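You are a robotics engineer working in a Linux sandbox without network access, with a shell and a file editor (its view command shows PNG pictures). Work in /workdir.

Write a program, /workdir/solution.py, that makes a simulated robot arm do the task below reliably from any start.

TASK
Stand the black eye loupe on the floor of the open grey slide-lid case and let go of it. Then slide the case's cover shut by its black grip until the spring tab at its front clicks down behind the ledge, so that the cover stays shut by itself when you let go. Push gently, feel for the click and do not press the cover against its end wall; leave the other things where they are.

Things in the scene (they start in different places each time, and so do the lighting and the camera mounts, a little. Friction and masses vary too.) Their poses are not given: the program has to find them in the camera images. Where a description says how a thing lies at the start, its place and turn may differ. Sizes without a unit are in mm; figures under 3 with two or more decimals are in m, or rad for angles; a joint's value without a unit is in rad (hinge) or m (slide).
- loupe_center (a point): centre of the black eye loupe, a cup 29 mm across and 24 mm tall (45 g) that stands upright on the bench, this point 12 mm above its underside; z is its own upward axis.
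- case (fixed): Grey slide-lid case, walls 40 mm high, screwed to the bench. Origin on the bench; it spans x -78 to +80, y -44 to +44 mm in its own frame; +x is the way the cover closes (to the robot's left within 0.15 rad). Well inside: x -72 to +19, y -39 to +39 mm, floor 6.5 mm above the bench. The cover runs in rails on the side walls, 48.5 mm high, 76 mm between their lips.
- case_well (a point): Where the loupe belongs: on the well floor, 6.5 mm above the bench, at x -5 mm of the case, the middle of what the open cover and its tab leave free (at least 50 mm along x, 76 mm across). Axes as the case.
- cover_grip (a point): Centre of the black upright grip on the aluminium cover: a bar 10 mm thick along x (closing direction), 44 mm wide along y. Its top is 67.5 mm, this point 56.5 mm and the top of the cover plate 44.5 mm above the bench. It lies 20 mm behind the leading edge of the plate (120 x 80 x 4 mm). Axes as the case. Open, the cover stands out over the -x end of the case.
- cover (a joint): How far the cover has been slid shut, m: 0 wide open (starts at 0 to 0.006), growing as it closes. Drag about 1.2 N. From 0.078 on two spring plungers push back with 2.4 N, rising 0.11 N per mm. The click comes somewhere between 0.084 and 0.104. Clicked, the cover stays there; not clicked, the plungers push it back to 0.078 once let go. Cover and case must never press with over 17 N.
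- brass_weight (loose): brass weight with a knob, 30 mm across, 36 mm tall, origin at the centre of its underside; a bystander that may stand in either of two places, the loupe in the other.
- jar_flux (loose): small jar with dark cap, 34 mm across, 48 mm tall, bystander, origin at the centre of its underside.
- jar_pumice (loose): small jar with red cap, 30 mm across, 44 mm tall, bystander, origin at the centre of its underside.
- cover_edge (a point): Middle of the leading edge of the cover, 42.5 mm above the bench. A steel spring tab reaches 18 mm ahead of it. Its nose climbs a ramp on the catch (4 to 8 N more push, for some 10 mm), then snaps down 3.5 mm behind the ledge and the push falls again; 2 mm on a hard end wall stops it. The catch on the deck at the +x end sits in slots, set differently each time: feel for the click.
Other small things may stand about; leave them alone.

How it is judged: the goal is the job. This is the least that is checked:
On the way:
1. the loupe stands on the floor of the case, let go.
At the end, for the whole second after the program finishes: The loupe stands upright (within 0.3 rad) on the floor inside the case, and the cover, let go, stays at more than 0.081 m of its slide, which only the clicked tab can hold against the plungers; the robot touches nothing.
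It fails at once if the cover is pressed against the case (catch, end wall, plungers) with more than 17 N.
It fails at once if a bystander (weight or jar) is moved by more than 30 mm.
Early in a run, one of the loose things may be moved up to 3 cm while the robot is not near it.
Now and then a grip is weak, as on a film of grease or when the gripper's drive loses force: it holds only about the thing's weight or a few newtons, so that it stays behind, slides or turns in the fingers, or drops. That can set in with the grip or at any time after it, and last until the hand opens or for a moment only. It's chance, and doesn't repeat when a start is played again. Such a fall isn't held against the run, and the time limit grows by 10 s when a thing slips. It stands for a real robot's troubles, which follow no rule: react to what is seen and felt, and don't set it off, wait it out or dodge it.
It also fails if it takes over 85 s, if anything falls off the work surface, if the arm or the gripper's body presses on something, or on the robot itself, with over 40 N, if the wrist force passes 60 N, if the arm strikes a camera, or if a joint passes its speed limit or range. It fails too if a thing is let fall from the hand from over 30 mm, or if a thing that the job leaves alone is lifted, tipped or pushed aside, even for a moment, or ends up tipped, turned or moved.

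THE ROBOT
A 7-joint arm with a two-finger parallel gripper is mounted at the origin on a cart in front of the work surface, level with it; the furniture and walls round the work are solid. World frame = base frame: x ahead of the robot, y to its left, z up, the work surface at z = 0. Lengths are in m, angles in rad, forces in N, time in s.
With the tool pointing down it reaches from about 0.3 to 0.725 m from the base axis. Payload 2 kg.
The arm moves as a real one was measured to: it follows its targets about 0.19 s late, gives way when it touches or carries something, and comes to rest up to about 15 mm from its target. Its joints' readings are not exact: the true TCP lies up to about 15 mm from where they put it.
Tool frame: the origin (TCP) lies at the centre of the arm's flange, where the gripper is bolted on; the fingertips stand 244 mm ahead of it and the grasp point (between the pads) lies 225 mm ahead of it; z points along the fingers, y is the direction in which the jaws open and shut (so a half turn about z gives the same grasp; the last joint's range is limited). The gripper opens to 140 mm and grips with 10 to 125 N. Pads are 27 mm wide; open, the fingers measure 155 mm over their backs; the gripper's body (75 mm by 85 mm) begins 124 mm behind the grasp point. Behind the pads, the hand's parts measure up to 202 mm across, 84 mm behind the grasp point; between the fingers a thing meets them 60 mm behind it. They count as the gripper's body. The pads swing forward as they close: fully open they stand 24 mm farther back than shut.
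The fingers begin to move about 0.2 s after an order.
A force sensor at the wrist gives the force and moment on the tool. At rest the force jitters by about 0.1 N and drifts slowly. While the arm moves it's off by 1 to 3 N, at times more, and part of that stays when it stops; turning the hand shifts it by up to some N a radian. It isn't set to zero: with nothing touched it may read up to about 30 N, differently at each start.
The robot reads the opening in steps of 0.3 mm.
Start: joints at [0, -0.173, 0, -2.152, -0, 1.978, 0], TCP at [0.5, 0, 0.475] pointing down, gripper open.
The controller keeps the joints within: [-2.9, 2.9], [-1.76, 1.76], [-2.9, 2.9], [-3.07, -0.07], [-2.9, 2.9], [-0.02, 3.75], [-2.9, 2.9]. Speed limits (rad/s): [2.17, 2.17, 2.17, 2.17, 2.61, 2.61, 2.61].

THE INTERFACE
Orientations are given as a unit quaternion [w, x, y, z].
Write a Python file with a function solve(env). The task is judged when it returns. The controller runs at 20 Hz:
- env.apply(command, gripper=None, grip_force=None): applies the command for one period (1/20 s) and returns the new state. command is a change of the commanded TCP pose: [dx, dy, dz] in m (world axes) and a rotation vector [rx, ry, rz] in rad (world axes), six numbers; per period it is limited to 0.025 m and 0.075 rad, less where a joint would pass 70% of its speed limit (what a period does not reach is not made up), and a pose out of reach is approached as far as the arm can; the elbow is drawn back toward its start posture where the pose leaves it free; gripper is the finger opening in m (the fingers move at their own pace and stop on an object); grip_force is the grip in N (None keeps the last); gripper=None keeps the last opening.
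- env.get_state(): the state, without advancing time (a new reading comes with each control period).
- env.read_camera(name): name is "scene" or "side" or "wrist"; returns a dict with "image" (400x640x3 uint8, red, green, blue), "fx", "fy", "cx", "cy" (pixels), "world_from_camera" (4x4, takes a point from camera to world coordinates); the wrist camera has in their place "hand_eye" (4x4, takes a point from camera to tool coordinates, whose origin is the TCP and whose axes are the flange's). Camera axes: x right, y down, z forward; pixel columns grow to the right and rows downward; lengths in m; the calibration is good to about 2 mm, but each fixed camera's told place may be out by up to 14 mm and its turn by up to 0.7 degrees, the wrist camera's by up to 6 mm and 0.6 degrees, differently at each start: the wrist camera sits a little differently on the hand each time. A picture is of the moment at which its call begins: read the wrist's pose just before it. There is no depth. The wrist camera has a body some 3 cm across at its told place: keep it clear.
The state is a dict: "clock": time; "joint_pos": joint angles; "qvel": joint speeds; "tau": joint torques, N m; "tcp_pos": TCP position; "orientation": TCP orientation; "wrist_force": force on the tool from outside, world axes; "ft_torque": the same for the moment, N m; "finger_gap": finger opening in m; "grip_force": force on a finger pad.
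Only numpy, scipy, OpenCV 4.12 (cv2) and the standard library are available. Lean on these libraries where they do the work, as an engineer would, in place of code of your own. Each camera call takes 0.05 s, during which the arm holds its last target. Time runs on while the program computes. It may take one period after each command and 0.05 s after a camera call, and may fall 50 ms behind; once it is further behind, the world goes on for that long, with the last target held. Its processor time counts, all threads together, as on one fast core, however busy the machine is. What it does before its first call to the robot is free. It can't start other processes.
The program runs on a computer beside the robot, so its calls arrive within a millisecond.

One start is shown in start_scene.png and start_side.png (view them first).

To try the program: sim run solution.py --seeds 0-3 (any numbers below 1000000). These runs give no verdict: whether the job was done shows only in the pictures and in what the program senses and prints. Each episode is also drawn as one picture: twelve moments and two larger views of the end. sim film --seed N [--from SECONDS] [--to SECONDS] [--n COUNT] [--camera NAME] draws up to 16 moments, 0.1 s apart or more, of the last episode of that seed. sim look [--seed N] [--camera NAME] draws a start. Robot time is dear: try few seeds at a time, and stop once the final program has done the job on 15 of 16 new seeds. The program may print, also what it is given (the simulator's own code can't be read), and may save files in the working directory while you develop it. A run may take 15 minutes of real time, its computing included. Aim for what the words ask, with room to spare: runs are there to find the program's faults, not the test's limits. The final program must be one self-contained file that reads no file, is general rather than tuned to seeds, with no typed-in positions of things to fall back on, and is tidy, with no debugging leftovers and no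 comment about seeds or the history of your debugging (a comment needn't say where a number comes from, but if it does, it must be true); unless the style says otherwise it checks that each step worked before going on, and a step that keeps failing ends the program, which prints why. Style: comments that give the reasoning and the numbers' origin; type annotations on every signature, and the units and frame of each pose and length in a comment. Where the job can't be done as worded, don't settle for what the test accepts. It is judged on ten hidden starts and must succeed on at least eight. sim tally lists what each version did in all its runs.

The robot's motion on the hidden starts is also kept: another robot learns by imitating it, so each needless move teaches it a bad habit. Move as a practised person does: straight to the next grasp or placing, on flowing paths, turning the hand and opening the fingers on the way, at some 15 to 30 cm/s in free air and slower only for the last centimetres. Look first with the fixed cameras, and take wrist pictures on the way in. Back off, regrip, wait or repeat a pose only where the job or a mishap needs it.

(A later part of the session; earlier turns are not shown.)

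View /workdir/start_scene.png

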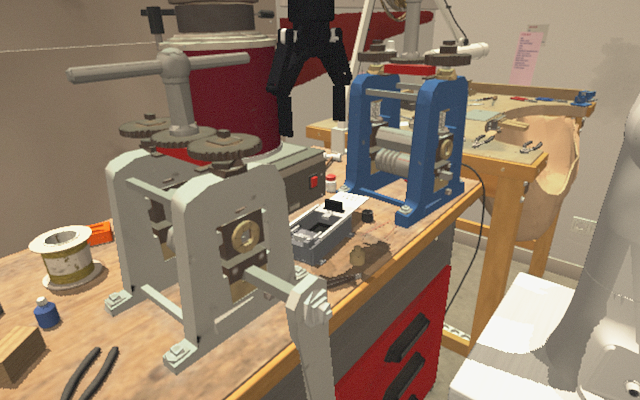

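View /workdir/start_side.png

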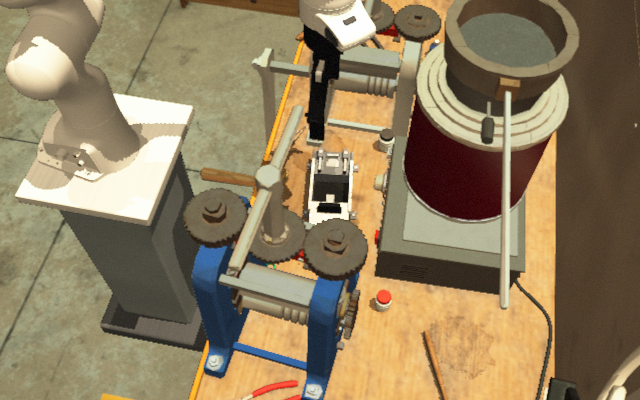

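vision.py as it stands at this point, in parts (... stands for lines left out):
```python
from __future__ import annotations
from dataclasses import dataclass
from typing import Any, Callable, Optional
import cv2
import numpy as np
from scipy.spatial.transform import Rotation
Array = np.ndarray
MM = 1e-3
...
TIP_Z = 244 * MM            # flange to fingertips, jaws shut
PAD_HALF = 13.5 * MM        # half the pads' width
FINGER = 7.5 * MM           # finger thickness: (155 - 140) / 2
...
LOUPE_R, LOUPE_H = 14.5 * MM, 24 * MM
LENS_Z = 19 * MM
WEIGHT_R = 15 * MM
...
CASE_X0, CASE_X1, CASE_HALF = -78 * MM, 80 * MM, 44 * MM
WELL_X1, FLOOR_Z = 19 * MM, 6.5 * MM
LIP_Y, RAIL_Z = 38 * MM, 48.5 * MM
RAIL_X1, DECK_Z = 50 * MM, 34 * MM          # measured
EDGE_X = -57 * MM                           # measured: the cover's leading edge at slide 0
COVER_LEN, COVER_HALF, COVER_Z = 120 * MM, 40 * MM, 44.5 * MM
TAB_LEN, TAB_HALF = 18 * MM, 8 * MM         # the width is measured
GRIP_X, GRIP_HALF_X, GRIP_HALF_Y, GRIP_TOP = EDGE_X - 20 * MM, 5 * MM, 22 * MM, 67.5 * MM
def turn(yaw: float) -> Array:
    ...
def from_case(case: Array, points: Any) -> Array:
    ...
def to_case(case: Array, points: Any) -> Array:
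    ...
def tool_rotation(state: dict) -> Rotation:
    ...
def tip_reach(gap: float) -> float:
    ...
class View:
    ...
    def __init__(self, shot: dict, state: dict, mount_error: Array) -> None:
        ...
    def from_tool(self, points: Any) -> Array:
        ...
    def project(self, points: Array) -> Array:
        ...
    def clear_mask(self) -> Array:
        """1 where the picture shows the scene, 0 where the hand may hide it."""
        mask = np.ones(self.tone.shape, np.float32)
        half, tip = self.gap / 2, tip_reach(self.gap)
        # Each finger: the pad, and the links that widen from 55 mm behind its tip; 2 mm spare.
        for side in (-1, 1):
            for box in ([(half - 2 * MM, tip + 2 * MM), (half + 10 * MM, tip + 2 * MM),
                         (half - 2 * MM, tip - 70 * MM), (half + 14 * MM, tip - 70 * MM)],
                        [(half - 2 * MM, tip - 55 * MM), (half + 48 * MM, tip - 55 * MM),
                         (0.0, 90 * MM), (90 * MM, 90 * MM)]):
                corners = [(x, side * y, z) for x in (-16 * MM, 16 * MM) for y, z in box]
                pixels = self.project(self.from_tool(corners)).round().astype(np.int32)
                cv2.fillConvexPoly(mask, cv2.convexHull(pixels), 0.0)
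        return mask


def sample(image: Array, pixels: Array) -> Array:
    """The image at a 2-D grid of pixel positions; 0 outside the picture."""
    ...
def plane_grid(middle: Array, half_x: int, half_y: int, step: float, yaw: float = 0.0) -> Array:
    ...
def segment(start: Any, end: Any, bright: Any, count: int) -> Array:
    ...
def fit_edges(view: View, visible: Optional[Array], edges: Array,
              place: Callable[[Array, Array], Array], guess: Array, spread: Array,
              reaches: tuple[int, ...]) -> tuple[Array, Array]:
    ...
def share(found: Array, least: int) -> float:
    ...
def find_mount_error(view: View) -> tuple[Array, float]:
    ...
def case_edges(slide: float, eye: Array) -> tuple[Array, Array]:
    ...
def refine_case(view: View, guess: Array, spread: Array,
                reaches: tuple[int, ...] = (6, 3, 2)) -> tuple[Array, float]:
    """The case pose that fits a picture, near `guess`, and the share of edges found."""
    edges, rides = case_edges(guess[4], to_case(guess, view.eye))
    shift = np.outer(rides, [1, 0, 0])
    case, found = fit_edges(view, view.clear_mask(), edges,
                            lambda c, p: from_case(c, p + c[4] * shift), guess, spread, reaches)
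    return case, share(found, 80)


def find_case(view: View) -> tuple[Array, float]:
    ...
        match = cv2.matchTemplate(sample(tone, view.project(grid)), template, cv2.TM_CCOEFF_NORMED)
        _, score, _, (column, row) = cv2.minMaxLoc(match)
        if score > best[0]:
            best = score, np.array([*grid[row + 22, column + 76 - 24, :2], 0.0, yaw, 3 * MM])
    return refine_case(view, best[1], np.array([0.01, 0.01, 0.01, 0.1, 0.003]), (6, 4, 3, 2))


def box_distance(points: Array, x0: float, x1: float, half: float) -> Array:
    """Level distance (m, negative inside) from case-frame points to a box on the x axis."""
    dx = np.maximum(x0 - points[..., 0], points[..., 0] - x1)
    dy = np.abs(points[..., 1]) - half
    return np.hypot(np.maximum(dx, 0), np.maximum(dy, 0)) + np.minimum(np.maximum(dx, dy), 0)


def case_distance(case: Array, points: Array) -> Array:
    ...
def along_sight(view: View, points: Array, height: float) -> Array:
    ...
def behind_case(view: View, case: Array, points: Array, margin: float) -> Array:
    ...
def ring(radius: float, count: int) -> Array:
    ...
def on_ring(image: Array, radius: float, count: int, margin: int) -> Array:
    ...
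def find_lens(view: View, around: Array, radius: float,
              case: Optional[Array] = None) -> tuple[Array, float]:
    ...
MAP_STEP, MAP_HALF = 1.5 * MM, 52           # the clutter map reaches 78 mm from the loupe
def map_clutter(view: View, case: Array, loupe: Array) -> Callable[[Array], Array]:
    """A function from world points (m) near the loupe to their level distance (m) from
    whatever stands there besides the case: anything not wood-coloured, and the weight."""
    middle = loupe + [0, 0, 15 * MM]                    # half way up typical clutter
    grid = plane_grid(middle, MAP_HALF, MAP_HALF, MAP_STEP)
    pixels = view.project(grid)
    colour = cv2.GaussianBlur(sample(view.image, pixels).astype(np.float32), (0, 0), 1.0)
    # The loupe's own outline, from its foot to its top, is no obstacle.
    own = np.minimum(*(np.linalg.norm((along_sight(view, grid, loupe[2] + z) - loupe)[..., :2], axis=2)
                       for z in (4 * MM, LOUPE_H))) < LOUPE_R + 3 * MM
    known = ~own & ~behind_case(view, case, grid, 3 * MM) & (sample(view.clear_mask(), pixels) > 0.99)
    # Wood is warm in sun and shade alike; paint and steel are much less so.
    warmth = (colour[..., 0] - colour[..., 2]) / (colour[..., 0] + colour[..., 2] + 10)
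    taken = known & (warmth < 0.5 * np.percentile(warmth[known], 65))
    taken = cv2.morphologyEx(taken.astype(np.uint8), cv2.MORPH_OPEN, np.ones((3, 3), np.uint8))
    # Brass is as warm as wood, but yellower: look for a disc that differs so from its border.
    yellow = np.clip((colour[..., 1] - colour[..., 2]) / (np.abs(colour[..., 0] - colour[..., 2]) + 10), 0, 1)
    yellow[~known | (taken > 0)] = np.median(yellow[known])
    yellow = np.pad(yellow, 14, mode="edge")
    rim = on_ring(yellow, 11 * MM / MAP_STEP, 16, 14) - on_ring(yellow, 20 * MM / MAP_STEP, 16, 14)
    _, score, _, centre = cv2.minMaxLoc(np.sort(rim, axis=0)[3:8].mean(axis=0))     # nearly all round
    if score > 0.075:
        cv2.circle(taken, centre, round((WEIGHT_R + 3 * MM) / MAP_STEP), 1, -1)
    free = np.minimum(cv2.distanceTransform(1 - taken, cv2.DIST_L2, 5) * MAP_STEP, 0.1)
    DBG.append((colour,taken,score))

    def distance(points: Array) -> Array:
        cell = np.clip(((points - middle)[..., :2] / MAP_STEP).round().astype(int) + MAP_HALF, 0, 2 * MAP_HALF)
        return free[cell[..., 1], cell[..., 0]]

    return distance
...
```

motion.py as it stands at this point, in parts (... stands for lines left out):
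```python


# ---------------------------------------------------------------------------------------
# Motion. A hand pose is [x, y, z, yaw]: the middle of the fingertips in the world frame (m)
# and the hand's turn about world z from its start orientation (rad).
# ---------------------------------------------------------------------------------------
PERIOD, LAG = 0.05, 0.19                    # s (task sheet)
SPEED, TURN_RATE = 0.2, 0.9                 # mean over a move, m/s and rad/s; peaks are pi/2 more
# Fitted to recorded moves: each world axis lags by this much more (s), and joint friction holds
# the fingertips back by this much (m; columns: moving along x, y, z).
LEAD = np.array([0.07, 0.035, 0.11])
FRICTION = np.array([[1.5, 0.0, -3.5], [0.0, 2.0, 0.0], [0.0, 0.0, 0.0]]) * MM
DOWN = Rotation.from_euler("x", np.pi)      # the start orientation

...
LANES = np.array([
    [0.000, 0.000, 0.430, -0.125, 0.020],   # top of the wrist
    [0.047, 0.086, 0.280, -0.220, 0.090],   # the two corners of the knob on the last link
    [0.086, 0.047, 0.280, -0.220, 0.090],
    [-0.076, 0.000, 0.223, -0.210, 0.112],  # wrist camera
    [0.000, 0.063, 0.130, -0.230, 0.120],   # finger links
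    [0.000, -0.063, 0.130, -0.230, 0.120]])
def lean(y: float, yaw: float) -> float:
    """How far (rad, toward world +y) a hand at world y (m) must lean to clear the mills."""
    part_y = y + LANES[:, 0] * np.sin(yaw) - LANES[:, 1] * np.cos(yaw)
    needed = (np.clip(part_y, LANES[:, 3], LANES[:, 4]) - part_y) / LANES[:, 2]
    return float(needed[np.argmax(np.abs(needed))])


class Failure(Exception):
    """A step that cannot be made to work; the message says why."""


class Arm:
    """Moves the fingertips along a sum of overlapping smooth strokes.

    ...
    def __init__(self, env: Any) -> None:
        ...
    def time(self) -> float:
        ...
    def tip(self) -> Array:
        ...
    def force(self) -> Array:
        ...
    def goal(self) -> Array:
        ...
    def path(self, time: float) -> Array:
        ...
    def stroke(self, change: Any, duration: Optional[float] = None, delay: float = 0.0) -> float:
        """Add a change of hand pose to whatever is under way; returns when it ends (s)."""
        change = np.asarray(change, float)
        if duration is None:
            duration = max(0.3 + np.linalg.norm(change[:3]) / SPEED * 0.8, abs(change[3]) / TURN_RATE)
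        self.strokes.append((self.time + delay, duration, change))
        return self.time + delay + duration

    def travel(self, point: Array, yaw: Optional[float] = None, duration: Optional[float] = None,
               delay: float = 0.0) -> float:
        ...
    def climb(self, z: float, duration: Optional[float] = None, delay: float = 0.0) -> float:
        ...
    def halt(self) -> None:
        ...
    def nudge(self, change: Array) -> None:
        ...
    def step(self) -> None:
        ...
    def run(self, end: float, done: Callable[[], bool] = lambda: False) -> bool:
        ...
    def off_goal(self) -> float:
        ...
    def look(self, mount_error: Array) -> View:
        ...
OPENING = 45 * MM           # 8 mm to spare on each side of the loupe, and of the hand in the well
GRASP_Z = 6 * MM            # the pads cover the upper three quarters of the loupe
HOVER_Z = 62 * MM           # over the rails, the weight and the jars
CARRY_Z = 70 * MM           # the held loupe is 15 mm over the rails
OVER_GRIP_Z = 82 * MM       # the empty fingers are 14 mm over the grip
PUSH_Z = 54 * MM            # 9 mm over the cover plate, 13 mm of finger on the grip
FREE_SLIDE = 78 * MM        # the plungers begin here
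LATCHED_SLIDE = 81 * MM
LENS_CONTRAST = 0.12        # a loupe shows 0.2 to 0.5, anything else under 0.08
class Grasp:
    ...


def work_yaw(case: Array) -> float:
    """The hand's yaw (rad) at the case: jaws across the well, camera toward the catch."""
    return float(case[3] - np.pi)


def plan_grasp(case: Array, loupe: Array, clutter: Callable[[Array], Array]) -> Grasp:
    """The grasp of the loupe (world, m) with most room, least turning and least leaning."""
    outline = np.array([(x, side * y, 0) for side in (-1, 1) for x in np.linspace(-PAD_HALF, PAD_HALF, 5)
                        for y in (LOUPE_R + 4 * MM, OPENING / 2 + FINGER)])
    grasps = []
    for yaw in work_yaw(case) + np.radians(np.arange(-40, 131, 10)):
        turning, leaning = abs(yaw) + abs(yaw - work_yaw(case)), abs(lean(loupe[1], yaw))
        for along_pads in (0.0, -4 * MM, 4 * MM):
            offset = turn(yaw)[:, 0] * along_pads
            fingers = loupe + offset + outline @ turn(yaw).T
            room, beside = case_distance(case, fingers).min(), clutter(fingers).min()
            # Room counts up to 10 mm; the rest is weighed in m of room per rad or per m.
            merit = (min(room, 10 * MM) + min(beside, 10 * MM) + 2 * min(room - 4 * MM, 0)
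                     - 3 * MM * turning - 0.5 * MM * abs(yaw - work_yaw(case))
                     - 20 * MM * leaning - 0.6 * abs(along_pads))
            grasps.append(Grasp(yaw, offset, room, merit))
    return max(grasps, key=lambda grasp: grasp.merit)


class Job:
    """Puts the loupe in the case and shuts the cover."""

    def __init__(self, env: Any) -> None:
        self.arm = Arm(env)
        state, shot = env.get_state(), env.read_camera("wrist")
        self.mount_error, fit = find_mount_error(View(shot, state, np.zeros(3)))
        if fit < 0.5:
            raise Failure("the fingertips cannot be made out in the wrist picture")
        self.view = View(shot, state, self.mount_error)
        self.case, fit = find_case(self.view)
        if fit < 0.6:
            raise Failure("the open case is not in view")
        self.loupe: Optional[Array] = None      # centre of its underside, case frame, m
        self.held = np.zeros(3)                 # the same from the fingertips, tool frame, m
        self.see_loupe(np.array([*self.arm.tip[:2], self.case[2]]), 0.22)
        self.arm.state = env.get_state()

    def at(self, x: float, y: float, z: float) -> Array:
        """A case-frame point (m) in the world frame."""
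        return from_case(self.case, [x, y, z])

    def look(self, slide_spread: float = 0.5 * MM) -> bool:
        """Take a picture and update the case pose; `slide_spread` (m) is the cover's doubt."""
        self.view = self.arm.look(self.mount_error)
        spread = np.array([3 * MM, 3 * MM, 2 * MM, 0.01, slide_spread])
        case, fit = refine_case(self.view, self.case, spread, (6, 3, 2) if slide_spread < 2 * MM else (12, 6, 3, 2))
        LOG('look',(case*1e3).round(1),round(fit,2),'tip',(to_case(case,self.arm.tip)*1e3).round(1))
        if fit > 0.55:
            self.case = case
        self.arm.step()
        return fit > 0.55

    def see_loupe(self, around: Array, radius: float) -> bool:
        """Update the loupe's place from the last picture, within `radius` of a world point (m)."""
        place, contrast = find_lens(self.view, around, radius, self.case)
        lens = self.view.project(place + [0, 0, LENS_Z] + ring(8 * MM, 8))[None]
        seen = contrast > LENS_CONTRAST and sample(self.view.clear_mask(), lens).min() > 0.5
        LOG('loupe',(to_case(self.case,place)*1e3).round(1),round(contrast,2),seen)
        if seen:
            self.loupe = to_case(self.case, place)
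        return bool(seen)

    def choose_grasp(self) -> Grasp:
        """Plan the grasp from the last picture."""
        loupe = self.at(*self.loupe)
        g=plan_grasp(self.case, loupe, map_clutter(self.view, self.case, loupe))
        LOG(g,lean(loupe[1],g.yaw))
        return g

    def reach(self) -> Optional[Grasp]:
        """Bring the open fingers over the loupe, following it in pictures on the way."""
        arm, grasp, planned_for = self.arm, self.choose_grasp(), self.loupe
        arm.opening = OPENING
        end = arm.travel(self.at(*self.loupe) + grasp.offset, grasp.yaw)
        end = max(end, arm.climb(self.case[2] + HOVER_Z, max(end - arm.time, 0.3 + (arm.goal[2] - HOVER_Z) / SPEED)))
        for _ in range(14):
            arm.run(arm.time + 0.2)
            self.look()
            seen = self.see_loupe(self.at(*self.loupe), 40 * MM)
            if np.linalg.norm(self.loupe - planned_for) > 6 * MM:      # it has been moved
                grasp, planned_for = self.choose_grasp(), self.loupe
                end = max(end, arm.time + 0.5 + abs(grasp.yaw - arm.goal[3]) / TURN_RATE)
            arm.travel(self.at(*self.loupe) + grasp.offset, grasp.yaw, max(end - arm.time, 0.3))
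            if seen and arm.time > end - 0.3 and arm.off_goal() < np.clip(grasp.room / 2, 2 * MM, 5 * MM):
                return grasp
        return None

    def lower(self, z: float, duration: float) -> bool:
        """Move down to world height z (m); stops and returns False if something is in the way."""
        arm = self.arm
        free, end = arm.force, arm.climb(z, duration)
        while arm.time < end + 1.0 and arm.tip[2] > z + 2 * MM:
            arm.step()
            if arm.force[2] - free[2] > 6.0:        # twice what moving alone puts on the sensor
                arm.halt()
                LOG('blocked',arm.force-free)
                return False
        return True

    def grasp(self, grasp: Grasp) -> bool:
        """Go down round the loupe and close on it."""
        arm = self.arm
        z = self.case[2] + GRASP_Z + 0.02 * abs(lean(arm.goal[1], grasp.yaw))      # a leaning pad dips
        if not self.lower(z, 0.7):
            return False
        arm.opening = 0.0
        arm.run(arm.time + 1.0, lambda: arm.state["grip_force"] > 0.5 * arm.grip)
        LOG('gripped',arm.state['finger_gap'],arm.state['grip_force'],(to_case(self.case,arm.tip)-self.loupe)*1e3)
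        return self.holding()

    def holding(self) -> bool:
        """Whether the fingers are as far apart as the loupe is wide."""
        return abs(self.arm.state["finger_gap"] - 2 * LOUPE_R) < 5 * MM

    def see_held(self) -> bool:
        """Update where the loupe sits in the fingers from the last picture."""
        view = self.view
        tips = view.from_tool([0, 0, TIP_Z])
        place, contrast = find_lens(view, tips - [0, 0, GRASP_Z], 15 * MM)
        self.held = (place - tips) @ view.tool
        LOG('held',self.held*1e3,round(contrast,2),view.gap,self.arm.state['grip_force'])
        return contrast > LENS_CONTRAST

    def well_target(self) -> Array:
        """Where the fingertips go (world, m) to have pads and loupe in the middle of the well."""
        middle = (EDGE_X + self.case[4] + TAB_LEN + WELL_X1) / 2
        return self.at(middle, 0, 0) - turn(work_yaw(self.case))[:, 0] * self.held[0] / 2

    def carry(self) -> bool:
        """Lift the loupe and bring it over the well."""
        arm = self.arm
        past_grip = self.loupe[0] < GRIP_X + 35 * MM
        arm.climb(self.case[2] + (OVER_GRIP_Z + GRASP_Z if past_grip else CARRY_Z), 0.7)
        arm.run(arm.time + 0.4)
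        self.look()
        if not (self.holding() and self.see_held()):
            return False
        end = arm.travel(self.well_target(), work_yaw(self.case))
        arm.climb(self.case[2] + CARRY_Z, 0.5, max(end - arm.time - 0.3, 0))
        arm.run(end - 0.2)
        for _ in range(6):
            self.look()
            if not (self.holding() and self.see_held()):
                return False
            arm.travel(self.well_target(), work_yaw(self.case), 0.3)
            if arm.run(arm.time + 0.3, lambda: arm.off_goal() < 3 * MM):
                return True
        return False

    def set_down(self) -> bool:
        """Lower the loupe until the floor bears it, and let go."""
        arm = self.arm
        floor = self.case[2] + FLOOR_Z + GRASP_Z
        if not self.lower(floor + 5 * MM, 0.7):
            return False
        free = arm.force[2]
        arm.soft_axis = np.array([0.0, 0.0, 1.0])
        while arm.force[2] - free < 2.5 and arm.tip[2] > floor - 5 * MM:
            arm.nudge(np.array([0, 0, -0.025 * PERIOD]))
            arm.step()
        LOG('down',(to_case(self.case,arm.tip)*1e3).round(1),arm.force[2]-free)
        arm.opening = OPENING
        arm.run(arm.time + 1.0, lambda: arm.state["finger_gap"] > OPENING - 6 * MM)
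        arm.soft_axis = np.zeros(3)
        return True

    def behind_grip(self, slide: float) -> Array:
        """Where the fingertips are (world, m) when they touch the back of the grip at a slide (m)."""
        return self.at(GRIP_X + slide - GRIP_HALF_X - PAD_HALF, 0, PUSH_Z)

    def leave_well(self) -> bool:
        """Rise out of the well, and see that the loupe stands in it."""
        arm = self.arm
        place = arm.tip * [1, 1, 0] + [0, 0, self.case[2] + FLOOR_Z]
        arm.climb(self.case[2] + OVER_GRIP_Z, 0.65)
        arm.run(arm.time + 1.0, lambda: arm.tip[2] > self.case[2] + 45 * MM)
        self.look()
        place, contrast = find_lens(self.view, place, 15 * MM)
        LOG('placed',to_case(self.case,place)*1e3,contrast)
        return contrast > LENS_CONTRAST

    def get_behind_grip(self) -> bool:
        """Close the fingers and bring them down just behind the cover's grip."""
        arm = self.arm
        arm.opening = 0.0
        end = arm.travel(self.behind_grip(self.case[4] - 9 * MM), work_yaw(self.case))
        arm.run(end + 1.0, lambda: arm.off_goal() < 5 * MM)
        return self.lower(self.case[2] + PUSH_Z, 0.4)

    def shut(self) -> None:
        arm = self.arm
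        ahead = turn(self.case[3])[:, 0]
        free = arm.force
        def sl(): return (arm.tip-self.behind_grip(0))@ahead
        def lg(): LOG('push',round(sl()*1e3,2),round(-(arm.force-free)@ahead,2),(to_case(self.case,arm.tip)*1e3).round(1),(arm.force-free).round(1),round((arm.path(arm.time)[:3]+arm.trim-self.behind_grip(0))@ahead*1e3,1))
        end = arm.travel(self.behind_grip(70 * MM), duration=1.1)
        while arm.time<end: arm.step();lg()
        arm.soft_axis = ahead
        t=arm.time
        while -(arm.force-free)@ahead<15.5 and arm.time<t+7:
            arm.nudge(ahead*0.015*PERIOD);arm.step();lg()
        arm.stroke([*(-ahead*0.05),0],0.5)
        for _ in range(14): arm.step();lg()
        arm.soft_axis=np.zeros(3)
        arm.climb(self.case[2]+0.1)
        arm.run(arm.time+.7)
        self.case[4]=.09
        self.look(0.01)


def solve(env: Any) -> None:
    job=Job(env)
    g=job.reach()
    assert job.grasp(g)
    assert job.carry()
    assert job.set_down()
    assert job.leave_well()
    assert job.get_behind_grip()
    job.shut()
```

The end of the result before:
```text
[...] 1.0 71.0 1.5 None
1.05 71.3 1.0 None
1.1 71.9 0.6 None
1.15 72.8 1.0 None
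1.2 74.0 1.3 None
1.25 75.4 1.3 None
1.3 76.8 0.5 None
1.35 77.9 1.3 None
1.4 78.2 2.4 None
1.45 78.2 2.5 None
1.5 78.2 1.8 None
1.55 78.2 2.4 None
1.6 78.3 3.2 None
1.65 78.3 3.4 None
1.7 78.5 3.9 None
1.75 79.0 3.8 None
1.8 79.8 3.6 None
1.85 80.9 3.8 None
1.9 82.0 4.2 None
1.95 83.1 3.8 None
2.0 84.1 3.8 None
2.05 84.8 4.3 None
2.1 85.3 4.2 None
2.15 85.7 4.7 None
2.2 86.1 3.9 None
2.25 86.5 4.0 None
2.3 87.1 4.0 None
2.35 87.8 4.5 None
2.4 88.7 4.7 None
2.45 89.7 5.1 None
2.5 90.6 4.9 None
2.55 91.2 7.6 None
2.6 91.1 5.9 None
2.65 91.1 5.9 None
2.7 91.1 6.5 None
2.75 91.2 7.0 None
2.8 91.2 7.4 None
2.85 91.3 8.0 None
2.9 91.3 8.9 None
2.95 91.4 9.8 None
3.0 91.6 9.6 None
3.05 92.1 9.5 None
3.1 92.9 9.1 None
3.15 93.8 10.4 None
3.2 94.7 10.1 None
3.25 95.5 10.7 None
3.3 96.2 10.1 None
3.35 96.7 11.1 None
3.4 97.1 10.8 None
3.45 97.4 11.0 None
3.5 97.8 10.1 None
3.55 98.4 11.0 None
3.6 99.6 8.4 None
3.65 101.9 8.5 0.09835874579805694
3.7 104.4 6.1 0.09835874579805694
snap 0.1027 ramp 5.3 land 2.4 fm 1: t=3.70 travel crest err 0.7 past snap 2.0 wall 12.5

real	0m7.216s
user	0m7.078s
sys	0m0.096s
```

```bash
cd /workdir; python3 - <<'E'
s=open('vision.py').read()
s=s.replace("    DBG.append((colour,taken,score))\n","").replace("DBG=[]\n","")
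s=s.replace('''                cv2.fillConvexPoly(mask, cv2.convexHull(pixels), 0.0)
''','''                cv2.fillConvexPoly(mask, cv2.convexHull(pixels), 0.0)
        if 20 * MM < self.gap < 33 * MM:        # a loupe fills the jaws
            corners = [(x, y, tip + z) for x in (-0.02, 0.02) for y in (-half, half) for z in (-0.02, 0.008)]
            pixels = self.project(self.from_tool(corners)).round().astype(np.int32)
            cv2.fillConvexPoly(mask, cv2.convexHull(pixels), 0.0)
''')
s=s.replace("return case, share(found, 80)","return case, share(found, 50)")
s=s.replace('''def box_distance(''','''def find_slide(view: View, case: Array) -> tuple[float, float]:
    """The cover's slide (m) and the contrast, from its black grip with bright plate on both sides."""
    slides = np.arange(-3, 110) * MM
    lanes = np.array([-18, -15, -12, 12, 15, 18]) * MM      # beside the tab and the shut fingers

    def tone(x: float, z: float) -> Array:
        points = np.stack(np.broadcast_arrays(GRIP_X + slides[:, None] + x, lanes, z), axis=-1)
        return sample(view.tone, view.project(from_case(case, points))).mean(axis=1)

    bar = np.mean([tone(x * MM, z) for x in (-4, 0, 4) for z in (COVER_Z + 3 * MM, GRIP_TOP - 3 * MM)], axis=0)
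    contrast = np.minimum(tone(12 * MM, COVER_Z), tone(-12 * MM, GRIP_TOP - 3 * MM)) - bar
    return float(slides[np.argmax(contrast)]), float(contrast.max())


def box_distance(''')
open('vision.py','w').write(s)

s=open('motion.py').read()
s=s[:s.index("class Job:")]+'''class Job:
    """Puts the loupe in the case and shuts the cover."""

    def __init__(self, env: Any) -> None:
        state, shot = env.get_state(), env.read_camera("wrist")
        self.mount_error, fit = find_mount_error(View(shot, state, np.zeros(3)))
        if fit < 0.5:
            raise Failure("the fingertips cannot be made out in the wrist picture")
        self.view = View(shot, state, self.mount_error)
        self.case, fit = find_case(self.view)
        if fit < 0.6:
            raise Failure("the open case is not in view")
        self.overview = self.view.from_tool([0, 0, TIP_Z])      # the start shows it all; world, m
        self.loupe: Optional[Array] = None      # centre of its underside, case frame, m
        self.held = np.zeros(3)                 # the same from the fingertips, tool frame, m
        self.hang = GRASP_Z                     # how far it hangs below the fingertips, m
        self.see_loupe(np.array([*self.overview[:2], self.case[2]]), 0.22)
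        self.arm = Arm(env)

    # ----- seeing -----

    def at(self, x: float, y: float, z: float) -> Array:
        """A case-frame point (m) in the world frame."""
        return from_case(self.case, [x, y, z])

    def look(self, cover_moved: bool = False) -> bool:
        """Take a picture on the move; returns whether it showed enough of the case to update it."""
        self.view = self.arm.look(self.mount_error)
        guess, spread = self.case.copy(), np.array([2 * MM, 2 * MM, 1.5 * MM, 0.01, 0.3 * MM])
        contrast = 1.0
        if cover_moved:
            guess[4], contrast = find_slide(self.view, guess)
            spread[4] = 3 * MM
        case, fit = refine_case(self.view, guess, spread)
        LOG('look',(case*1e3).round(1),round(fit,2),'tip',(to_case(case,self.arm.tip)*1e3).round(1),*((guess[4],contrast) if cover_moved else ()))
        good = fit > 0.55 and contrast > 0.08
        if good:
            self.case = case
        self.arm.step()
        return good

    def see_loupe(self, around: Array, radius: float) -> bool:
        """Update the loupe's place from the last picture, within `radius` of a world point (m)."""
        place, contrast = find_lens(self.view, around, radius, self.case)
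        lens = self.view.project(place + [0, 0, LENS_Z] + ring(8 * MM, 8))[None]
        seen = contrast > LENS_CONTRAST and sample(self.view.clear_mask(), lens).min() > 0.5
        LOG('loupe',(to_case(self.case,place)*1e3).round(1),round(contrast,2),seen)
        if seen:
            self.loupe = to_case(self.case, place)
        return bool(seen)

    def see_held(self) -> bool:
        """Update where the loupe sits in the fingers from the last picture."""
        tips = self.view.from_tool([0, 0, TIP_Z])
        place, contrast = find_lens(self.view, tips - [0, 0, self.hang], 15 * MM)
        LOG('held',(place - tips) @ self.view.tool*1e3,round(contrast,2),self.view.gap,self.arm.state['grip_force'])
        if contrast > LENS_CONTRAST:
            self.held = (place - tips) @ self.view.tool
        return contrast > LENS_CONTRAST

    def see_stowed(self) -> bool:
        """Whether the last picture shows the loupe standing on the floor of the well."""
        place, contrast = find_lens(self.view, self.at(self.well_middle(), 0, FLOOR_Z), 25 * MM)
        x, y, _ = to_case(self.case, place)
        LOG('stowed',x*1e3,y*1e3,contrast)
        return contrast > LENS_CONTRAST and abs(x - self.well_middle()) < 16 * MM and abs(y) < 27 * MM

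    def well_middle(self) -> float:
        """Case x (m) half way between the tab's nose and the far end of the well."""
        return (EDGE_X + self.case[4] + TAB_LEN + WELL_X1) / 2

    def lost(self) -> bool:
        """Whether the fingers have closed further than the loupe would let them."""
        return self.arm.state["finger_gap"] < 20 * MM

    # ----- the loupe -----

    def choose_grasp(self, keep: Optional[Grasp] = None) -> Grasp:
        """Plan the grasp from the last picture; `keep` is the one that the hand is turning to."""
        loupe = self.at(*self.loupe)
        yaw = self.arm.goal[3] if keep is None else keep.yaw
        g=plan_grasp(self.case, loupe, map_clutter(self.view, self.case, loupe), yaw)
        LOG(g,lean(loupe[1],g.yaw))
        return g

    def covered(self, grasp: Grasp) -> bool:
        """Whether the cover's overhang leaves the fingers no room at the loupe."""
        return grasp.room < 3 * MM and self.loupe[0] < CASE_X0 - 20 * MM and self.case[4] < FREE_SLIDE - 6 * MM

    def reach(self, grasp: Optional[Grasp]) -> Optional[Grasp]:
        """Bring the open fingers over the loupe, following it in pictures on the way.

        Without a grasp the loupe has yet to be seen, where the cover's overhang was: the
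        fingers then stay wide, out of the camera's way.
        """
        arm, planned_for = self.arm, self.loupe
        unseen = np.array([(EDGE_X - COVER_LEN + CASE_X0) / 2, COVER_HALF / 2, 0.0])

        def aim(duration: Optional[float]) -> float:
            arm.opening = OPENING if grasp else 0.11
            if grasp is None:
                return arm.travel(self.at(*unseen), None, duration)
            return arm.travel(self.at(*self.loupe) + grasp.offset, grasp.yaw, duration)

        end = aim(max(stroke_time(0.0, (grasp.yaw if grasp else arm.goal[3]) - arm.goal[3]),
                      stroke_time(np.linalg.norm(self.at(*(self.loupe if grasp else unseen)) + [0, 0, HOVER_Z] - arm.tip))))
        arm.climb(self.case[2] + HOVER_Z, end - arm.time if arm.tip[2] > self.case[2] + HOVER_Z else 0.4)
        while arm.time < end + 1.5:
            arm.run(arm.time + (0.2 if arm.time < end - 0.4 else 0.05))
            self.look()
            seen = self.see_loupe(self.at(*self.loupe), 40 * MM) if grasp else self.see_loupe(self.at(*unseen), 58 * MM)
            if seen and (grasp is None or np.linalg.norm(self.loupe - planned_for) > 8 * MM):   # found, or moved
                grasp, planned_for = self.choose_grasp(grasp), self.loupe
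                if self.covered(grasp):
                    return None
                end = max(end, arm.time + max(0.5, stroke_time(0.0, grasp.yaw - arm.goal[3])))
            aim(max(end - arm.time, 0.3))
            if seen and arm.time > end - 0.2 and arm.off_goal() < np.clip(grasp.room / 2, 2 * MM, 5 * MM):
                return grasp
        return None

    def lower(self, z: float, duration: float) -> bool:
        """Move down to world height z (m); stops and returns False if something is in the way."""
        arm = self.arm
        free, end = arm.force, arm.climb(z, duration)
        while arm.time < end + 1.0 and arm.tip[2] > z + 2 * MM:
            arm.step()
            if arm.force[2] - free[2] > 6.0:        # twice what moving alone puts on the sensor
                arm.halt()
                LOG('blocked',arm.force-free,to_case(self.case,arm.tip)*1e3)
                return False
        return True

    def grasp(self, grasp: Grasp) -> bool:
        """Go down round the loupe and close on it."""
        arm = self.arm
        base = self.at(*self.loupe)[2]
        if not self.lower(base + GRASP_Z + 0.02 * abs(lean(arm.goal[1], grasp.yaw)), 0.7):  # a leaning pad dips
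            return False
        arm.opening = 0.0
        arm.run(arm.time + 0.8, lambda: arm.state["grip_force"] > 0.5 * arm.grip)
        self.hang = arm.tip[2] - base
        self.held = np.zeros(3)
        LOG('gripped',arm.state['finger_gap'],arm.state['grip_force'],(to_case(self.case,arm.tip)-self.loupe)*1e3)
        return not self.lost() and arm.state["finger_gap"] < 2 * LOUPE_R + 4 * MM

    def lift(self) -> bool:
        """Raise the loupe, first drawing it away from the case if it stands close beside it."""
        arm = self.arm
        near = self.at(*self.loupe) + ring(MM, 24)
        distance = case_distance(self.case, near)
        short = LOUPE_R + 7 * MM - distance.mean()
        if short > 0 and self.loupe[2] < FLOOR_Z / 2:
            arm.stroke([*(near[np.argmax(distance)] - near.mean(axis=0))[:2] * short / MM, 4 * MM, 0], 0.4)
            arm.run(arm.time + 0.25)
        past_grip = self.loupe[0] < GRIP_X + self.case[4] + 35 * MM
        arm.climb(self.case[2] + (OVER_GRIP_Z + self.hang if past_grip else CARRY_Z), 0.7)
        arm.run(arm.time + 0.35, self.lost)
        self.look()
        self.see_held()
        return not self.lost()

    def well_target(self) -> Array:
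        """Where the fingertips go (world, m) to have pads and loupe in the middle of the well."""
        return self.at(self.well_middle(), 0, 0) - turn(work_yaw(self.case))[:, 0] * self.held[0] / 2

    def carry(self) -> bool:
        """Bring the loupe over the well."""
        arm = self.arm
        end = arm.travel(self.well_target(), work_yaw(self.case))
        if arm.goal[2] > self.case[2] + CARRY_Z + 3 * MM:
            arm.climb(self.case[2] + CARRY_Z, 0.5, max(end - arm.time - 0.3, 0))
        arm.run(end - 0.05, self.lost)
        for _ in range(6):
            if self.lost():
                break
            self.look()
            self.see_held()
            arm.travel(self.well_target(), work_yaw(self.case), 0.3)
            if arm.run(arm.time + 0.3, lambda: arm.off_goal() < 3 * MM):
                return not self.lost()
        return False

    def set_down(self) -> bool:
        """Lower the loupe until the floor bears it, and let go."""
        arm = self.arm
        floor = self.case[2] + FLOOR_Z + self.hang
        if not self.lower(floor + 4 * MM, 0.7) and arm.tip[2] > floor + 20 * MM:
            return False        # on the rim; lower than that, the loupe has slid down in the pads
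        arm.soft_axis = np.array([0.0, 0.0, 1.0])
        free, end = arm.force[2], arm.time + 1.2
        while arm.force[2] - free < 2.5 and arm.time < end and arm.tip[2] > self.case[2] + FLOOR_Z + MM:
            arm.nudge(np.array([0, 0, -0.02 * PERIOD]))
            arm.step()
        LOG('down',(to_case(self.case,arm.tip)*1e3).round(1),arm.force[2]-free,(arm.tip[2]-floor)*1e3)
        arm.opening = OPENING
        opened = arm.run(arm.time + 1.0, lambda: arm.state["finger_gap"] > 33 * MM)
        arm.soft_axis = np.zeros(3)
        return opened

    def leave_well(self) -> bool:
        """Rise out of the well, and see that the loupe stands in it."""
        arm = self.arm
        arm.climb(self.case[2] + OVER_GRIP_Z, 0.65)
        arm.run(arm.time + 1.5, lambda: arm.tip[2] > self.case[2] + 40 * MM)
        self.look()
        return self.see_stowed()

    def stow(self) -> bool:
        """One try at moving the loupe into the well."""
        grasp = None if self.loupe is None else self.choose_grasp()
        if grasp is None or self.covered(grasp):
            self.uncover()
            grasp = None if self.loupe is None else plan_grasp(
                self.case, self.at(*self.loupe), lambda points: np.ones(len(points)), self.arm.goal[3])
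        grasp = self.reach(grasp)
        return bool(grasp and self.grasp(grasp) and self.lift() and (self.case[4] < 9 * MM or self.reopen())
                    and self.carry() and self.set_down() and self.leave_well())

    # ----- the cover -----

    def slide_at_tips(self) -> float:
        """The slide (m) at which the back of the grip would touch the fingers."""
        axis = tool_rotation(self.arm.state).apply([0, 0, -1]) @ turn(self.case[3])
        x, _, z = to_case(self.case, self.arm.tip)
        overhang = max(axis[0], 0.0) * (GRIP_TOP - z)       # leaning fingers meet the grip's top first
        return x + overhang + PAD_HALF + GRIP_HALF_X - GRIP_X

    def behind_grip(self, slide: float) -> Array:
        """Where upright fingertips are (world, m) when they touch the back of the grip at a slide (m)."""
        return self.at(GRIP_X + slide - GRIP_HALF_X - PAD_HALF, 0, PUSH_Z)

    def get_behind_grip(self) -> None:
        """Close the fingers and bring them down just behind the cover's grip."""
        arm = self.arm
        arm.opening = 0.0
        for _ in range(2):
            target = self.behind_grip(self.case[4] - 11 * MM)
            end = arm.travel(target, work_yaw(self.case))
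            arm.climb(self.case[2] + OVER_GRIP_Z, max(end - arm.time, 0.6))
            arm.run(end + 1.0, lambda: arm.off_goal() < 8 * MM and arm.time > end - 0.2)
            if self.lower(target[2], 0.3 + (arm.tip[2] - target[2]) / SPEED):
                return
            arm.run(arm.climb(self.case[2] + OVER_GRIP_Z, 0.4) + LAG)
            self.look(cover_moved=True)
        raise Failure("something keeps the fingers from getting behind the grip")

    def slide_freely(self, target: Array, lead: float) -> list[Array]:
        """Push the cover until `lead` (s) before the fingertips reach `target` (world, m).

        Returns the wrist forces (N) on the way. Only drag should be felt here.
        """
        arm = self.arm
        forces, along = [arm.force], turn(self.case[3])[:, 0]
        end = arm.travel(target, duration=0.3 + np.linalg.norm((target - arm.tip)[:2]) / 0.1)
        while arm.time < end - lead:
            arm.step()
            forces.append(arm.force)
            LOG('free',round(self.slide_at_tips()*1e3,2),round(-(arm.force-forces[0])@along,2),(to_case(self.case,arm.tip)*1e3).round(1))
            if min(abs((force - forces[0]) @ along) for force in forces[-2:]) > 7.0:
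                self.back_off()
                raise Failure("the cover is blocked")
        return forces

    def back_off(self) -> None:
        """Take the push off the cover and rise clear of it."""
        arm = self.arm
        arm.halt()
        arm.travel(arm.tip - turn(self.case[3])[:, 0] * 12 * MM, duration=0.3)
        arm.climb(self.case[2] + OVER_GRIP_Z + 10 * MM, 0.6, 0.2)
        arm.run(arm.time + 0.4)
        arm.soft_axis = np.zeros(3)
        arm.run(arm.time + 0.5)

    def uncover(self) -> None:
        """Slide the cover's overhang off the loupe; as far as it goes if the loupe is unseen."""
        if self.case[4] > FREE_SLIDE - 6 * MM:
            raise Failure("no upright loupe is to be seen, not under the cover's overhang either")
        slide = FREE_SLIDE
        if self.loupe is not None:
            slide = np.clip(self.loupe[0] + 35 * MM - (EDGE_X - COVER_LEN), self.case[4] + 10 * MM, slide)
        self.get_behind_grip()
        self.slide_freely(self.behind_grip(slide), -LAG)
        self.case[4] = min(self.slide_at_tips(), FREE_SLIDE)

    def reopen(self) -> bool:
        """Nudge the cover open again with the hand that holds the loupe: it takes only 1.2 N."""
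        arm = self.arm
        front = GRIP_X + GRIP_HALF_X + max(PAD_HALF, LOUPE_R - 1.5 * MM + self.held[0])
        end = arm.travel(self.at(front + self.case[4] + 8 * MM, 0, 0), work_yaw(self.case))
        arm.run(end + 1.0, lambda: self.lost() or (arm.off_goal() < 5 * MM and arm.time > end - 0.2))
        if self.lost() or not self.lower(self.case[2] + RAIL_Z + 4 * MM + self.hang, 0.45):
            return False
        self.slide_freely(self.at(front + 2 * MM, 0, 0), -LAG)
        self.case[4] = max(to_case(self.case, arm.tip)[0] - front, 0.0)
        return True

    def shut(self) -> bool:
        arm = self.arm
        self.get_behind_grip()
        ahead = turn(self.case[3])[:, 0]
        forces = self.slide_freely(self.behind_grip(67 * MM), 0.1)
        zero = np.median([-f @ ahead for f in forces[-8:]]) - 1.2
        arm.soft_axis = ahead
        H=[];crest=None;t=arm.time
        while arm.time<t+8:
            arm.nudge(ahead*(.016 if crest is None else .012)*PERIOD);arm.step();x,f=self.slide_at_tips(),-arm.force@ahead-zero;H.append((x,f))
            LOG('push',round(x*1e3,2),round(f,2),(to_case(self.case,arm.tip)*1e3).round(1),(arm.force-forces[0]).round(1),crest)
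            if len(H)<8: continue
            X,F=np.array(H).T
            if crest is None:
                level=F[-5:-1].mean();v=(X[-1]-X[-2])/PERIOD
                if level>1.2+(2.4+110*(x-.078))*(x>.078)+2 and (level-f>1.6 or v>.027):
                    crest=X[-2];peak=level;tc=arm.time;arm.nudge(-ahead*.012)
                if f>15.5: break
            elif f>peak and arm.time>tc+.5: break
        self.back_off()
        return self.look(cover_moved=True) and self.case[4] > LATCHED_SLIDE


def solve(env: Any) -> None:
    job=Job(env)
    assert job.stow()
    assert job.shut()
'''
s=s.replace('''            duration = max(0.3 + np.linalg.norm(change[:3]) / SPEED * 0.8, abs(change[3]) / TURN_RATE)
''','''            duration = stroke_time(np.linalg.norm(change[:3]), change[3])
''')
s=s.replace('''class Failure(''','''def stroke_time(distance: float, turning: float = 0.0) -> float:
    """Duration (s) of a stroke in free air over a distance (m) and a turn (rad)."""
    return max(0.3 + distance / SPEED, abs(turning) / TURN_RATE)


class Failure(''')
s=s.replace("SPEED, TURN_RATE = 0.2, 0.9 ","SPEED, TURN_RATE = 0.25, 0.9")
s=s.replace('''clutter: Callable[[Array], Array]) -> Grasp:
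    """The grasp of the loupe (world, m) with most room, least turning and least leaning."""''','''clutter: Callable[[Array], Array], yaw_now: float) -> Grasp:
    """The grasp of the loupe (world, m) with most room, least leaning, and least turning
    from `yaw_now` (rad) by way of the grasp to the case."""''')
s=s.replace("abs(yaw) + abs(yaw - work_yaw(case)), abs","abs(yaw - yaw_now) + abs(yaw - work_yaw(case)), abs")
open('motion.py','w').write(s)
E
cat > go.sh <<'E'
cat vision.py motion.py wrap.py > dev.py; sim run dev.py --seeds $1 > last.txt
python3 - <<'P'
import re,shutil
t=open('last.txt').read()
for m in re.finditer(r'seed (\d+): (.*?)\n(.*?)\n.*?tag (\w+)',t,re.S):
    for e in ('pkl','txt'): shutil.move(f'data/run_{m[4]}.{e}',f'data/run_{m[1]}.{e}')
    print(m[1],m[2],m[3].split('):')[-1])
print([l for l in t.splitlines() if 'picture' in l or 'rror' in l or 'fail' in l])
P
E
bash go.sh 3-6; for s in 3 4 5 6; do echo == $s; grep -v -E ' (push|free) ' data/run_$s.txt; done
cat > pp.py <<'E'
import sys,cv2,numpy as np
S=sys.argv[1:];im=np.full((300*((len(S)+1)//2),1800,3),255,np.uint8)
for i,s in enumerate(S):
    d=np.array([[float(l.split()[k]) for k in (0,2,3)] for l in open(f'data/run_{s}.txt') if ' push ' in l])
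    ox,oy=900*(i%2),300*(i//2)+285
    for x in range(65,112,5): cv2.line(im,(ox+(x-65)*19,oy),(ox+(x-65)*19,oy-270),(225,)*3);cv2.putText(im,str(x),(ox+(x-65)*19,oy+12),0,.4,(0,0,0))
    for f in range(0,19,2): cv2.line(im,(ox,oy-f*15),(ox+880,oy-f*15),(225,)*3);cv2.putText(im,str(f),(ox,oy-f*15),0,.4,(0,0,0))
    cv2.putText(im,s,(ox+40,oy-240),0,1,(0,0,0))
    if not len(d): continue
    p=np.c_[ox+(d[:,1]-65)*19,oy-d[:,2]*15].astype(np.int32);cv2.polylines(im,[p],False,(255,0,0))
    for q in p: cv2.circle(im,tuple(q),2,(0,0,255),-1)
cv2.imwrite('a.png',im)
E
python3 pp.py 3 4 5 6
```

View /workdir/a.png

```text
3 ran (15.06 s, 0.11 s of it while the program computed)  {'wrist_N': 11.5, 'joint_speed': 0.51}
4 ran (4.35 s, 0.1 s of it while the program computed)  {'wrist_N': 2.6, 'joint_speed': 0.49}
5 ran (16.51 s, 0.11 s of it while the program computed)  {'wrist_N': 12.59, 'joint_speed': 0.61}
6 ran (14.56 s, 0.11 s of it while the program computed)  {'wrist_N': 10.94, 'joint_speed': 0.48}
['seed 3 drawn, picture: /workdir/pics/film_14_3.png', 'seed 4 drawn, picture: /workdir/pics/film_14_4.png', 'seed 5 drawn, picture: /workdir/pics/film_14_5.png', 'seed 6 drawn, picture: /workdir/pics/film_14_6.png']
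== 3
0.16 loupe [129.1  72.3  -0. ] 0.44 True
0.16 Grasp(yaw=np.float64(-1.897464358583299), offset=array([-0., -0.,  0.]), room=np.float64(0.026536486199123608), merit=np.float64(0.010707786403024007)) -0.11890450224150333
0.41 look [ 518.2  -60.9    6.4 1593.5    5.9] 0.89 tip [ 61.3  16.5 224.4]
0.46 loupe [129.1  72.1   0. ] 0.51 True
0.71 look [ 518.1  -60.6    6.5 1592.7    5.9] 0.87 tip [ 66.1  19.8 209.7]
0.76 loupe [129.2  72.3   0. ] 0.49 True
1.01 look [ 517.7  -59.8    6.2 1594.9    5.9] 0.93 tip [ 77.6  28.7 180.4]
1.06 loupe [130.2  72.3   0. ] 0.5 True
1.31 look [ 517.2  -58.4    5.9 1595.4    5.9] 0.46 tip [ 91.   40.3 147.3]
1.36 loupe [132.3  73.1   0. ] 0.51 True
1.61 look [ 516.2  -57.3    5.5 1593.4    5.9] 0.34 tip [104.6  53.5 112.8]
1.66 loupe [134.3  73.8   0. ] 0.51 True
1.91 look [ 516.2  -59.8    6.1 1593.6    5.9] 0.18 tip [122.7  64.2  83.6]
1.96 loupe [135.7  73.9   0. ] 0.45 True
2.06 look [ 517.7  -59.8    6.2 1594.9    5.9] 0.0 tip [127.4  70.3  73.3]
2.11 loupe [136.1  73.9   0. ] 0.5 True
2.21 look [ 517.7  -59.8    6.2 1594.9    5.9] 0.0 tip [131.1  73.1  67.4]
2.26 loupe [136.2  73.8   0. ] 0.52 True
3.31 gripped 0.024016 31.254518804423697 [-0.93  2.5   9.58]
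3.71 look [ 517.7  -59.8    6.2 1594.9    5.9] 0.0 tip [137.2  71.8  23.9]
3.76 held [-1.9  -1.21  9.88] 0.58 0.024016 29.0794344519054
4.71 look [ 515.4  -57.     3.2 1591.5    6. ] 0.94 tip [-8.7  0.  72.4]
4.76 held [-4.21  0.28  9.62] 0.57 0.024016 29.084570049381
5.11 look [ 515.4  -57.4    2.4 1589.3    6.1] 0.9 tip [-4.9 -2.8 70.2]
5.16 held [-4.28  0.11  9.62] 0.57 0.024016 29.08519660903039
6.16 down [-10.2   2.4  20.8] 5.3752269523175045 4.704188383127972
6.91 look [ 515.3  -56.8    2.  1589.8    6.2] 0.81 tip [-9.8 -2.3 55.7]
6.96 stowed -10.439529479927238 1.0750619341278296 0.5668636560440063
13.71 look [ 515.5  -58.6    2.3 1588.3   92.2] 0.76 tip [-14.7   0.7  94. ] 0.09 0.40389731526374817
== 4
0.15 loupe [125.  111.5   0. ] 0.26 True
0.15 Grasp(yaw=np.float64(-0.9969660183181247), offset=array([ 0., -0.,  0.]), room=np.float64(0.0645344552459418), merit=np.float64(0.0017924351240723494)) -0.13866028223318988
0.40 look [ 556.3  -58.7    8.7 1446.3    5. ] 0.89 tip [ 52.   63.3 219. ]
0.45 loupe [125.  111.6   0. ] 0.28 True
0.70 look [ 555.7  -57.3    8.5 1447.     5. ] 0.9 tip [ 71.1  72.1 167.4]
0.75 loupe [125.6 111.8   0. ] 0.33 True
1.00 look [ 555.8  -57.     8.5 1447.     5. ] 0.08 tip [102.   97.8 102.9]
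1.05 loupe [128.9 113.8   0. ] 0.33 True
1.15 look [ 555.7  -57.3    8.5 1447.     5. ] 0.0 tip [112.2 105.7  80.8]
1.20 loupe [130.  114.7   0. ] 0.29 True
1.30 look [ 555.7  -57.3    8.5 1447.     5. ] 0.0 tip [122.3 111.7  66.1]
1.35 loupe [130.8 115.1   0. ] 0.31 True
1.50 look [ 555.7  -57.3    8.5 1447.     5. ] 0.0 tip [130.  116.6  61.8]
1.55 loupe [131.  115.3   0. ] 0.31 True
2.60 gripped 0.024016 31.57878472618225 [-0.5   0.9  10.49]
3.00 look [ 555.7  -57.3    8.5 1447.     5. ] 0.0 tip [132.1 112.9  25.4]
3.05 held [-0.2   0.46 10.63] 0.01 0.012008 0.0
Traceback (most recent call last):
  File "/workdir/dev.py", line 914, in solve
    try: _solve(w)
         ~~~~~~^^^
  File "/workdir/dev.py", line 897, in solve
    assert job.stow()
           ~~~~~~~~^^
AssertionError

== 5
0.16 loupe [-138.1   60.7    0. ] 0.37 True
0.16 Grasp(yaw=np.float64(-0.07302387506398467), offset=array([ 0., -0.,  0.]), room=np.float64(0.007189544423490832), merit=np.float64(0.003952867352267082)) 0.1759909177201861
0.41 look [ 523.4  -46.8    5.5 1497.7    1.1] 0.93 tip [ 42.8  26.8 223.4]
0.46 loupe [-138.1   60.6    0. ] 0.37 True
0.71 look [ 522.7  -46.5    5.  1500.4    1.1] 0.9 tip [  5.7  29.6 184.2]
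0.76 loupe [-138.2   60.8    0. ] 0.42 True
1.01 look [ 521.3  -46.5    4.6 1499.1    1.1] 0.92 tip [-60.4  44.2 128.1]
1.06 loupe [-138.    60.5    0. ] 0.42 True
1.16 look [ 520.6  -46.7    4.1 1500.8    1.1] 0.97 tip [-91.8  49.9 104.2]
1.21 loupe [-137.8   60.6    0. ] 0.41 True
1.31 look [ 520.6  -46.6    3.1 1506.4    1.1] 0.74 tip [-119.2   55.1   82.9]
1.36 loupe [-137.3   61.5    0. ] 0.46 True
1.46 look [ 520.6  -46.     3.5 1509.8    1.1] 0.52 tip [-133.3   60.9   66.4]
1.51 loupe [-136.2   61.4    0. ] 0.45 True
2.51 gripped 0.025279999999999997 28.22396907865823 [-0.14  0.29 10.54]
3.21 look [ 520.1  -44.     3.9 1507.1    1.1] 0.38 tip [-142.2   59.9   45.6]
3.26 held [-0.27 -3.51 10.09] 0.62 0.025279999999999997 28.413780836090154
5.01 look [ 522.3  -44.3    1.8 1499.6    1.2] 0.9 tip [-16.4   4.7  86.9]
5.06 held [-0.1   0.01 10.54] 0.59 0.025279999999999997 28.412023870005214
5.41 look [ 522.3  -44.2    0.7 1499.2    1.2] 0.93 tip [-11.3   3.7  72.5]
5.46 held [-0.04 -0.43 10.54] 0.6 0.025279999999999997 28.41192872116153
6.71 down [-9.2  0.1 19.5] 6.7057443818552915 2.427196173503565
7.46 look [ 521.9  -43.6    1.2 1501.3    1.2] 0.93 tip [-11.3  -3.9  52.1]
7.51 stowed -10.960501322072375 -2.8797979290316107 0.5390377640724182
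15.16 look [ 522.6  -45.3    1.5 1501.6  103.7] 0.75 tip [-2.2  3.1 93.7] 0.10200000000000001 0.5867562294006348
== 6
0.16 loupe [-98.4  92.9   0. ] 0.4 True
0.16 Grasp(yaw=np.float64(-1.6093046503266597), offset=array([-0., -0.,  0.]), room=np.float64(0.02018027777218152), merit=np.float64(0.015172086049020022)) 0.0
0.41 look [ 535.8   -5.6    6.3 1532.3    0.6] 0.94 tip [  3.7  35.7 224.2]
0.46 loupe [-98.5  92.9   0. ] 0.41 True
0.71 look [ 535.1   -5.4    6.5 1533.7    0.5] 0.97 tip [ -9.   39.7 202.9]
0.76 loupe [-98.3  92.9  -0. ] 0.4 True
1.01 look [ 534.3   -4.8    5.6 1534.9    0.6] 0.88 tip [-31.4  52.4 166. ]
1.06 loupe [-98.2  93.1   0. ] 0.48 True
1.31 look [ 533.3   -3.1    4.1 1538.2    0.7] 0.9 tip [-59.7  67.3 127.8]
1.36 loupe [-98.9  93.5   0. ] 0.46 True
1.61 look [ 532.    -2.4    4.5 1540.     0.6] 0.93 tip [-83.4  81.8  89.8]
1.66 loupe [-98.1  93.3  -0. ] 0.46 False
1.81 look [ 531.7   -1.7    4.  1540.9    0.4] 0.88 tip [-94.6  88.2  75.3]
1.86 loupe [-98.4  93.5   0. ] 0.53 True
2.91 gripped 0.024964 29.123805194967645 [-0.04  2.19  6.8 ]
3.31 look [ 531.3    0.6    3.7 1542.8    0.2] 0.87 tip [-101.1   91.8   28.4]
3.36 held [-2.72  0.15  6.81] 0.54 0.024964 29.097699225158067
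4.21 look [ 533.4   -1.5    2.5 1537.     0.4] 0.88 tip [-7.9  1.5 82.5]
4.26 held [-2.64  0.77  6.79] 0.58 0.024964 29.106749456323087
5.66 down [-10.5   0.8  14.3] 7.179938825374176 1.0305105511167687
6.46 look [ 533.2   -1.1    2.4 1533.4    0.3] 0.93 tip [-12.4  -3.9  62.2]
6.51 stowed -9.811215462769296 0.0994595410046995 0.5294077396392822
13.21 look [ 533.6   -3.     2.6 1535.6   90.4] 0.74 tip [-16.4   1.1  94.4] 0.088 0.5879155397415161
```

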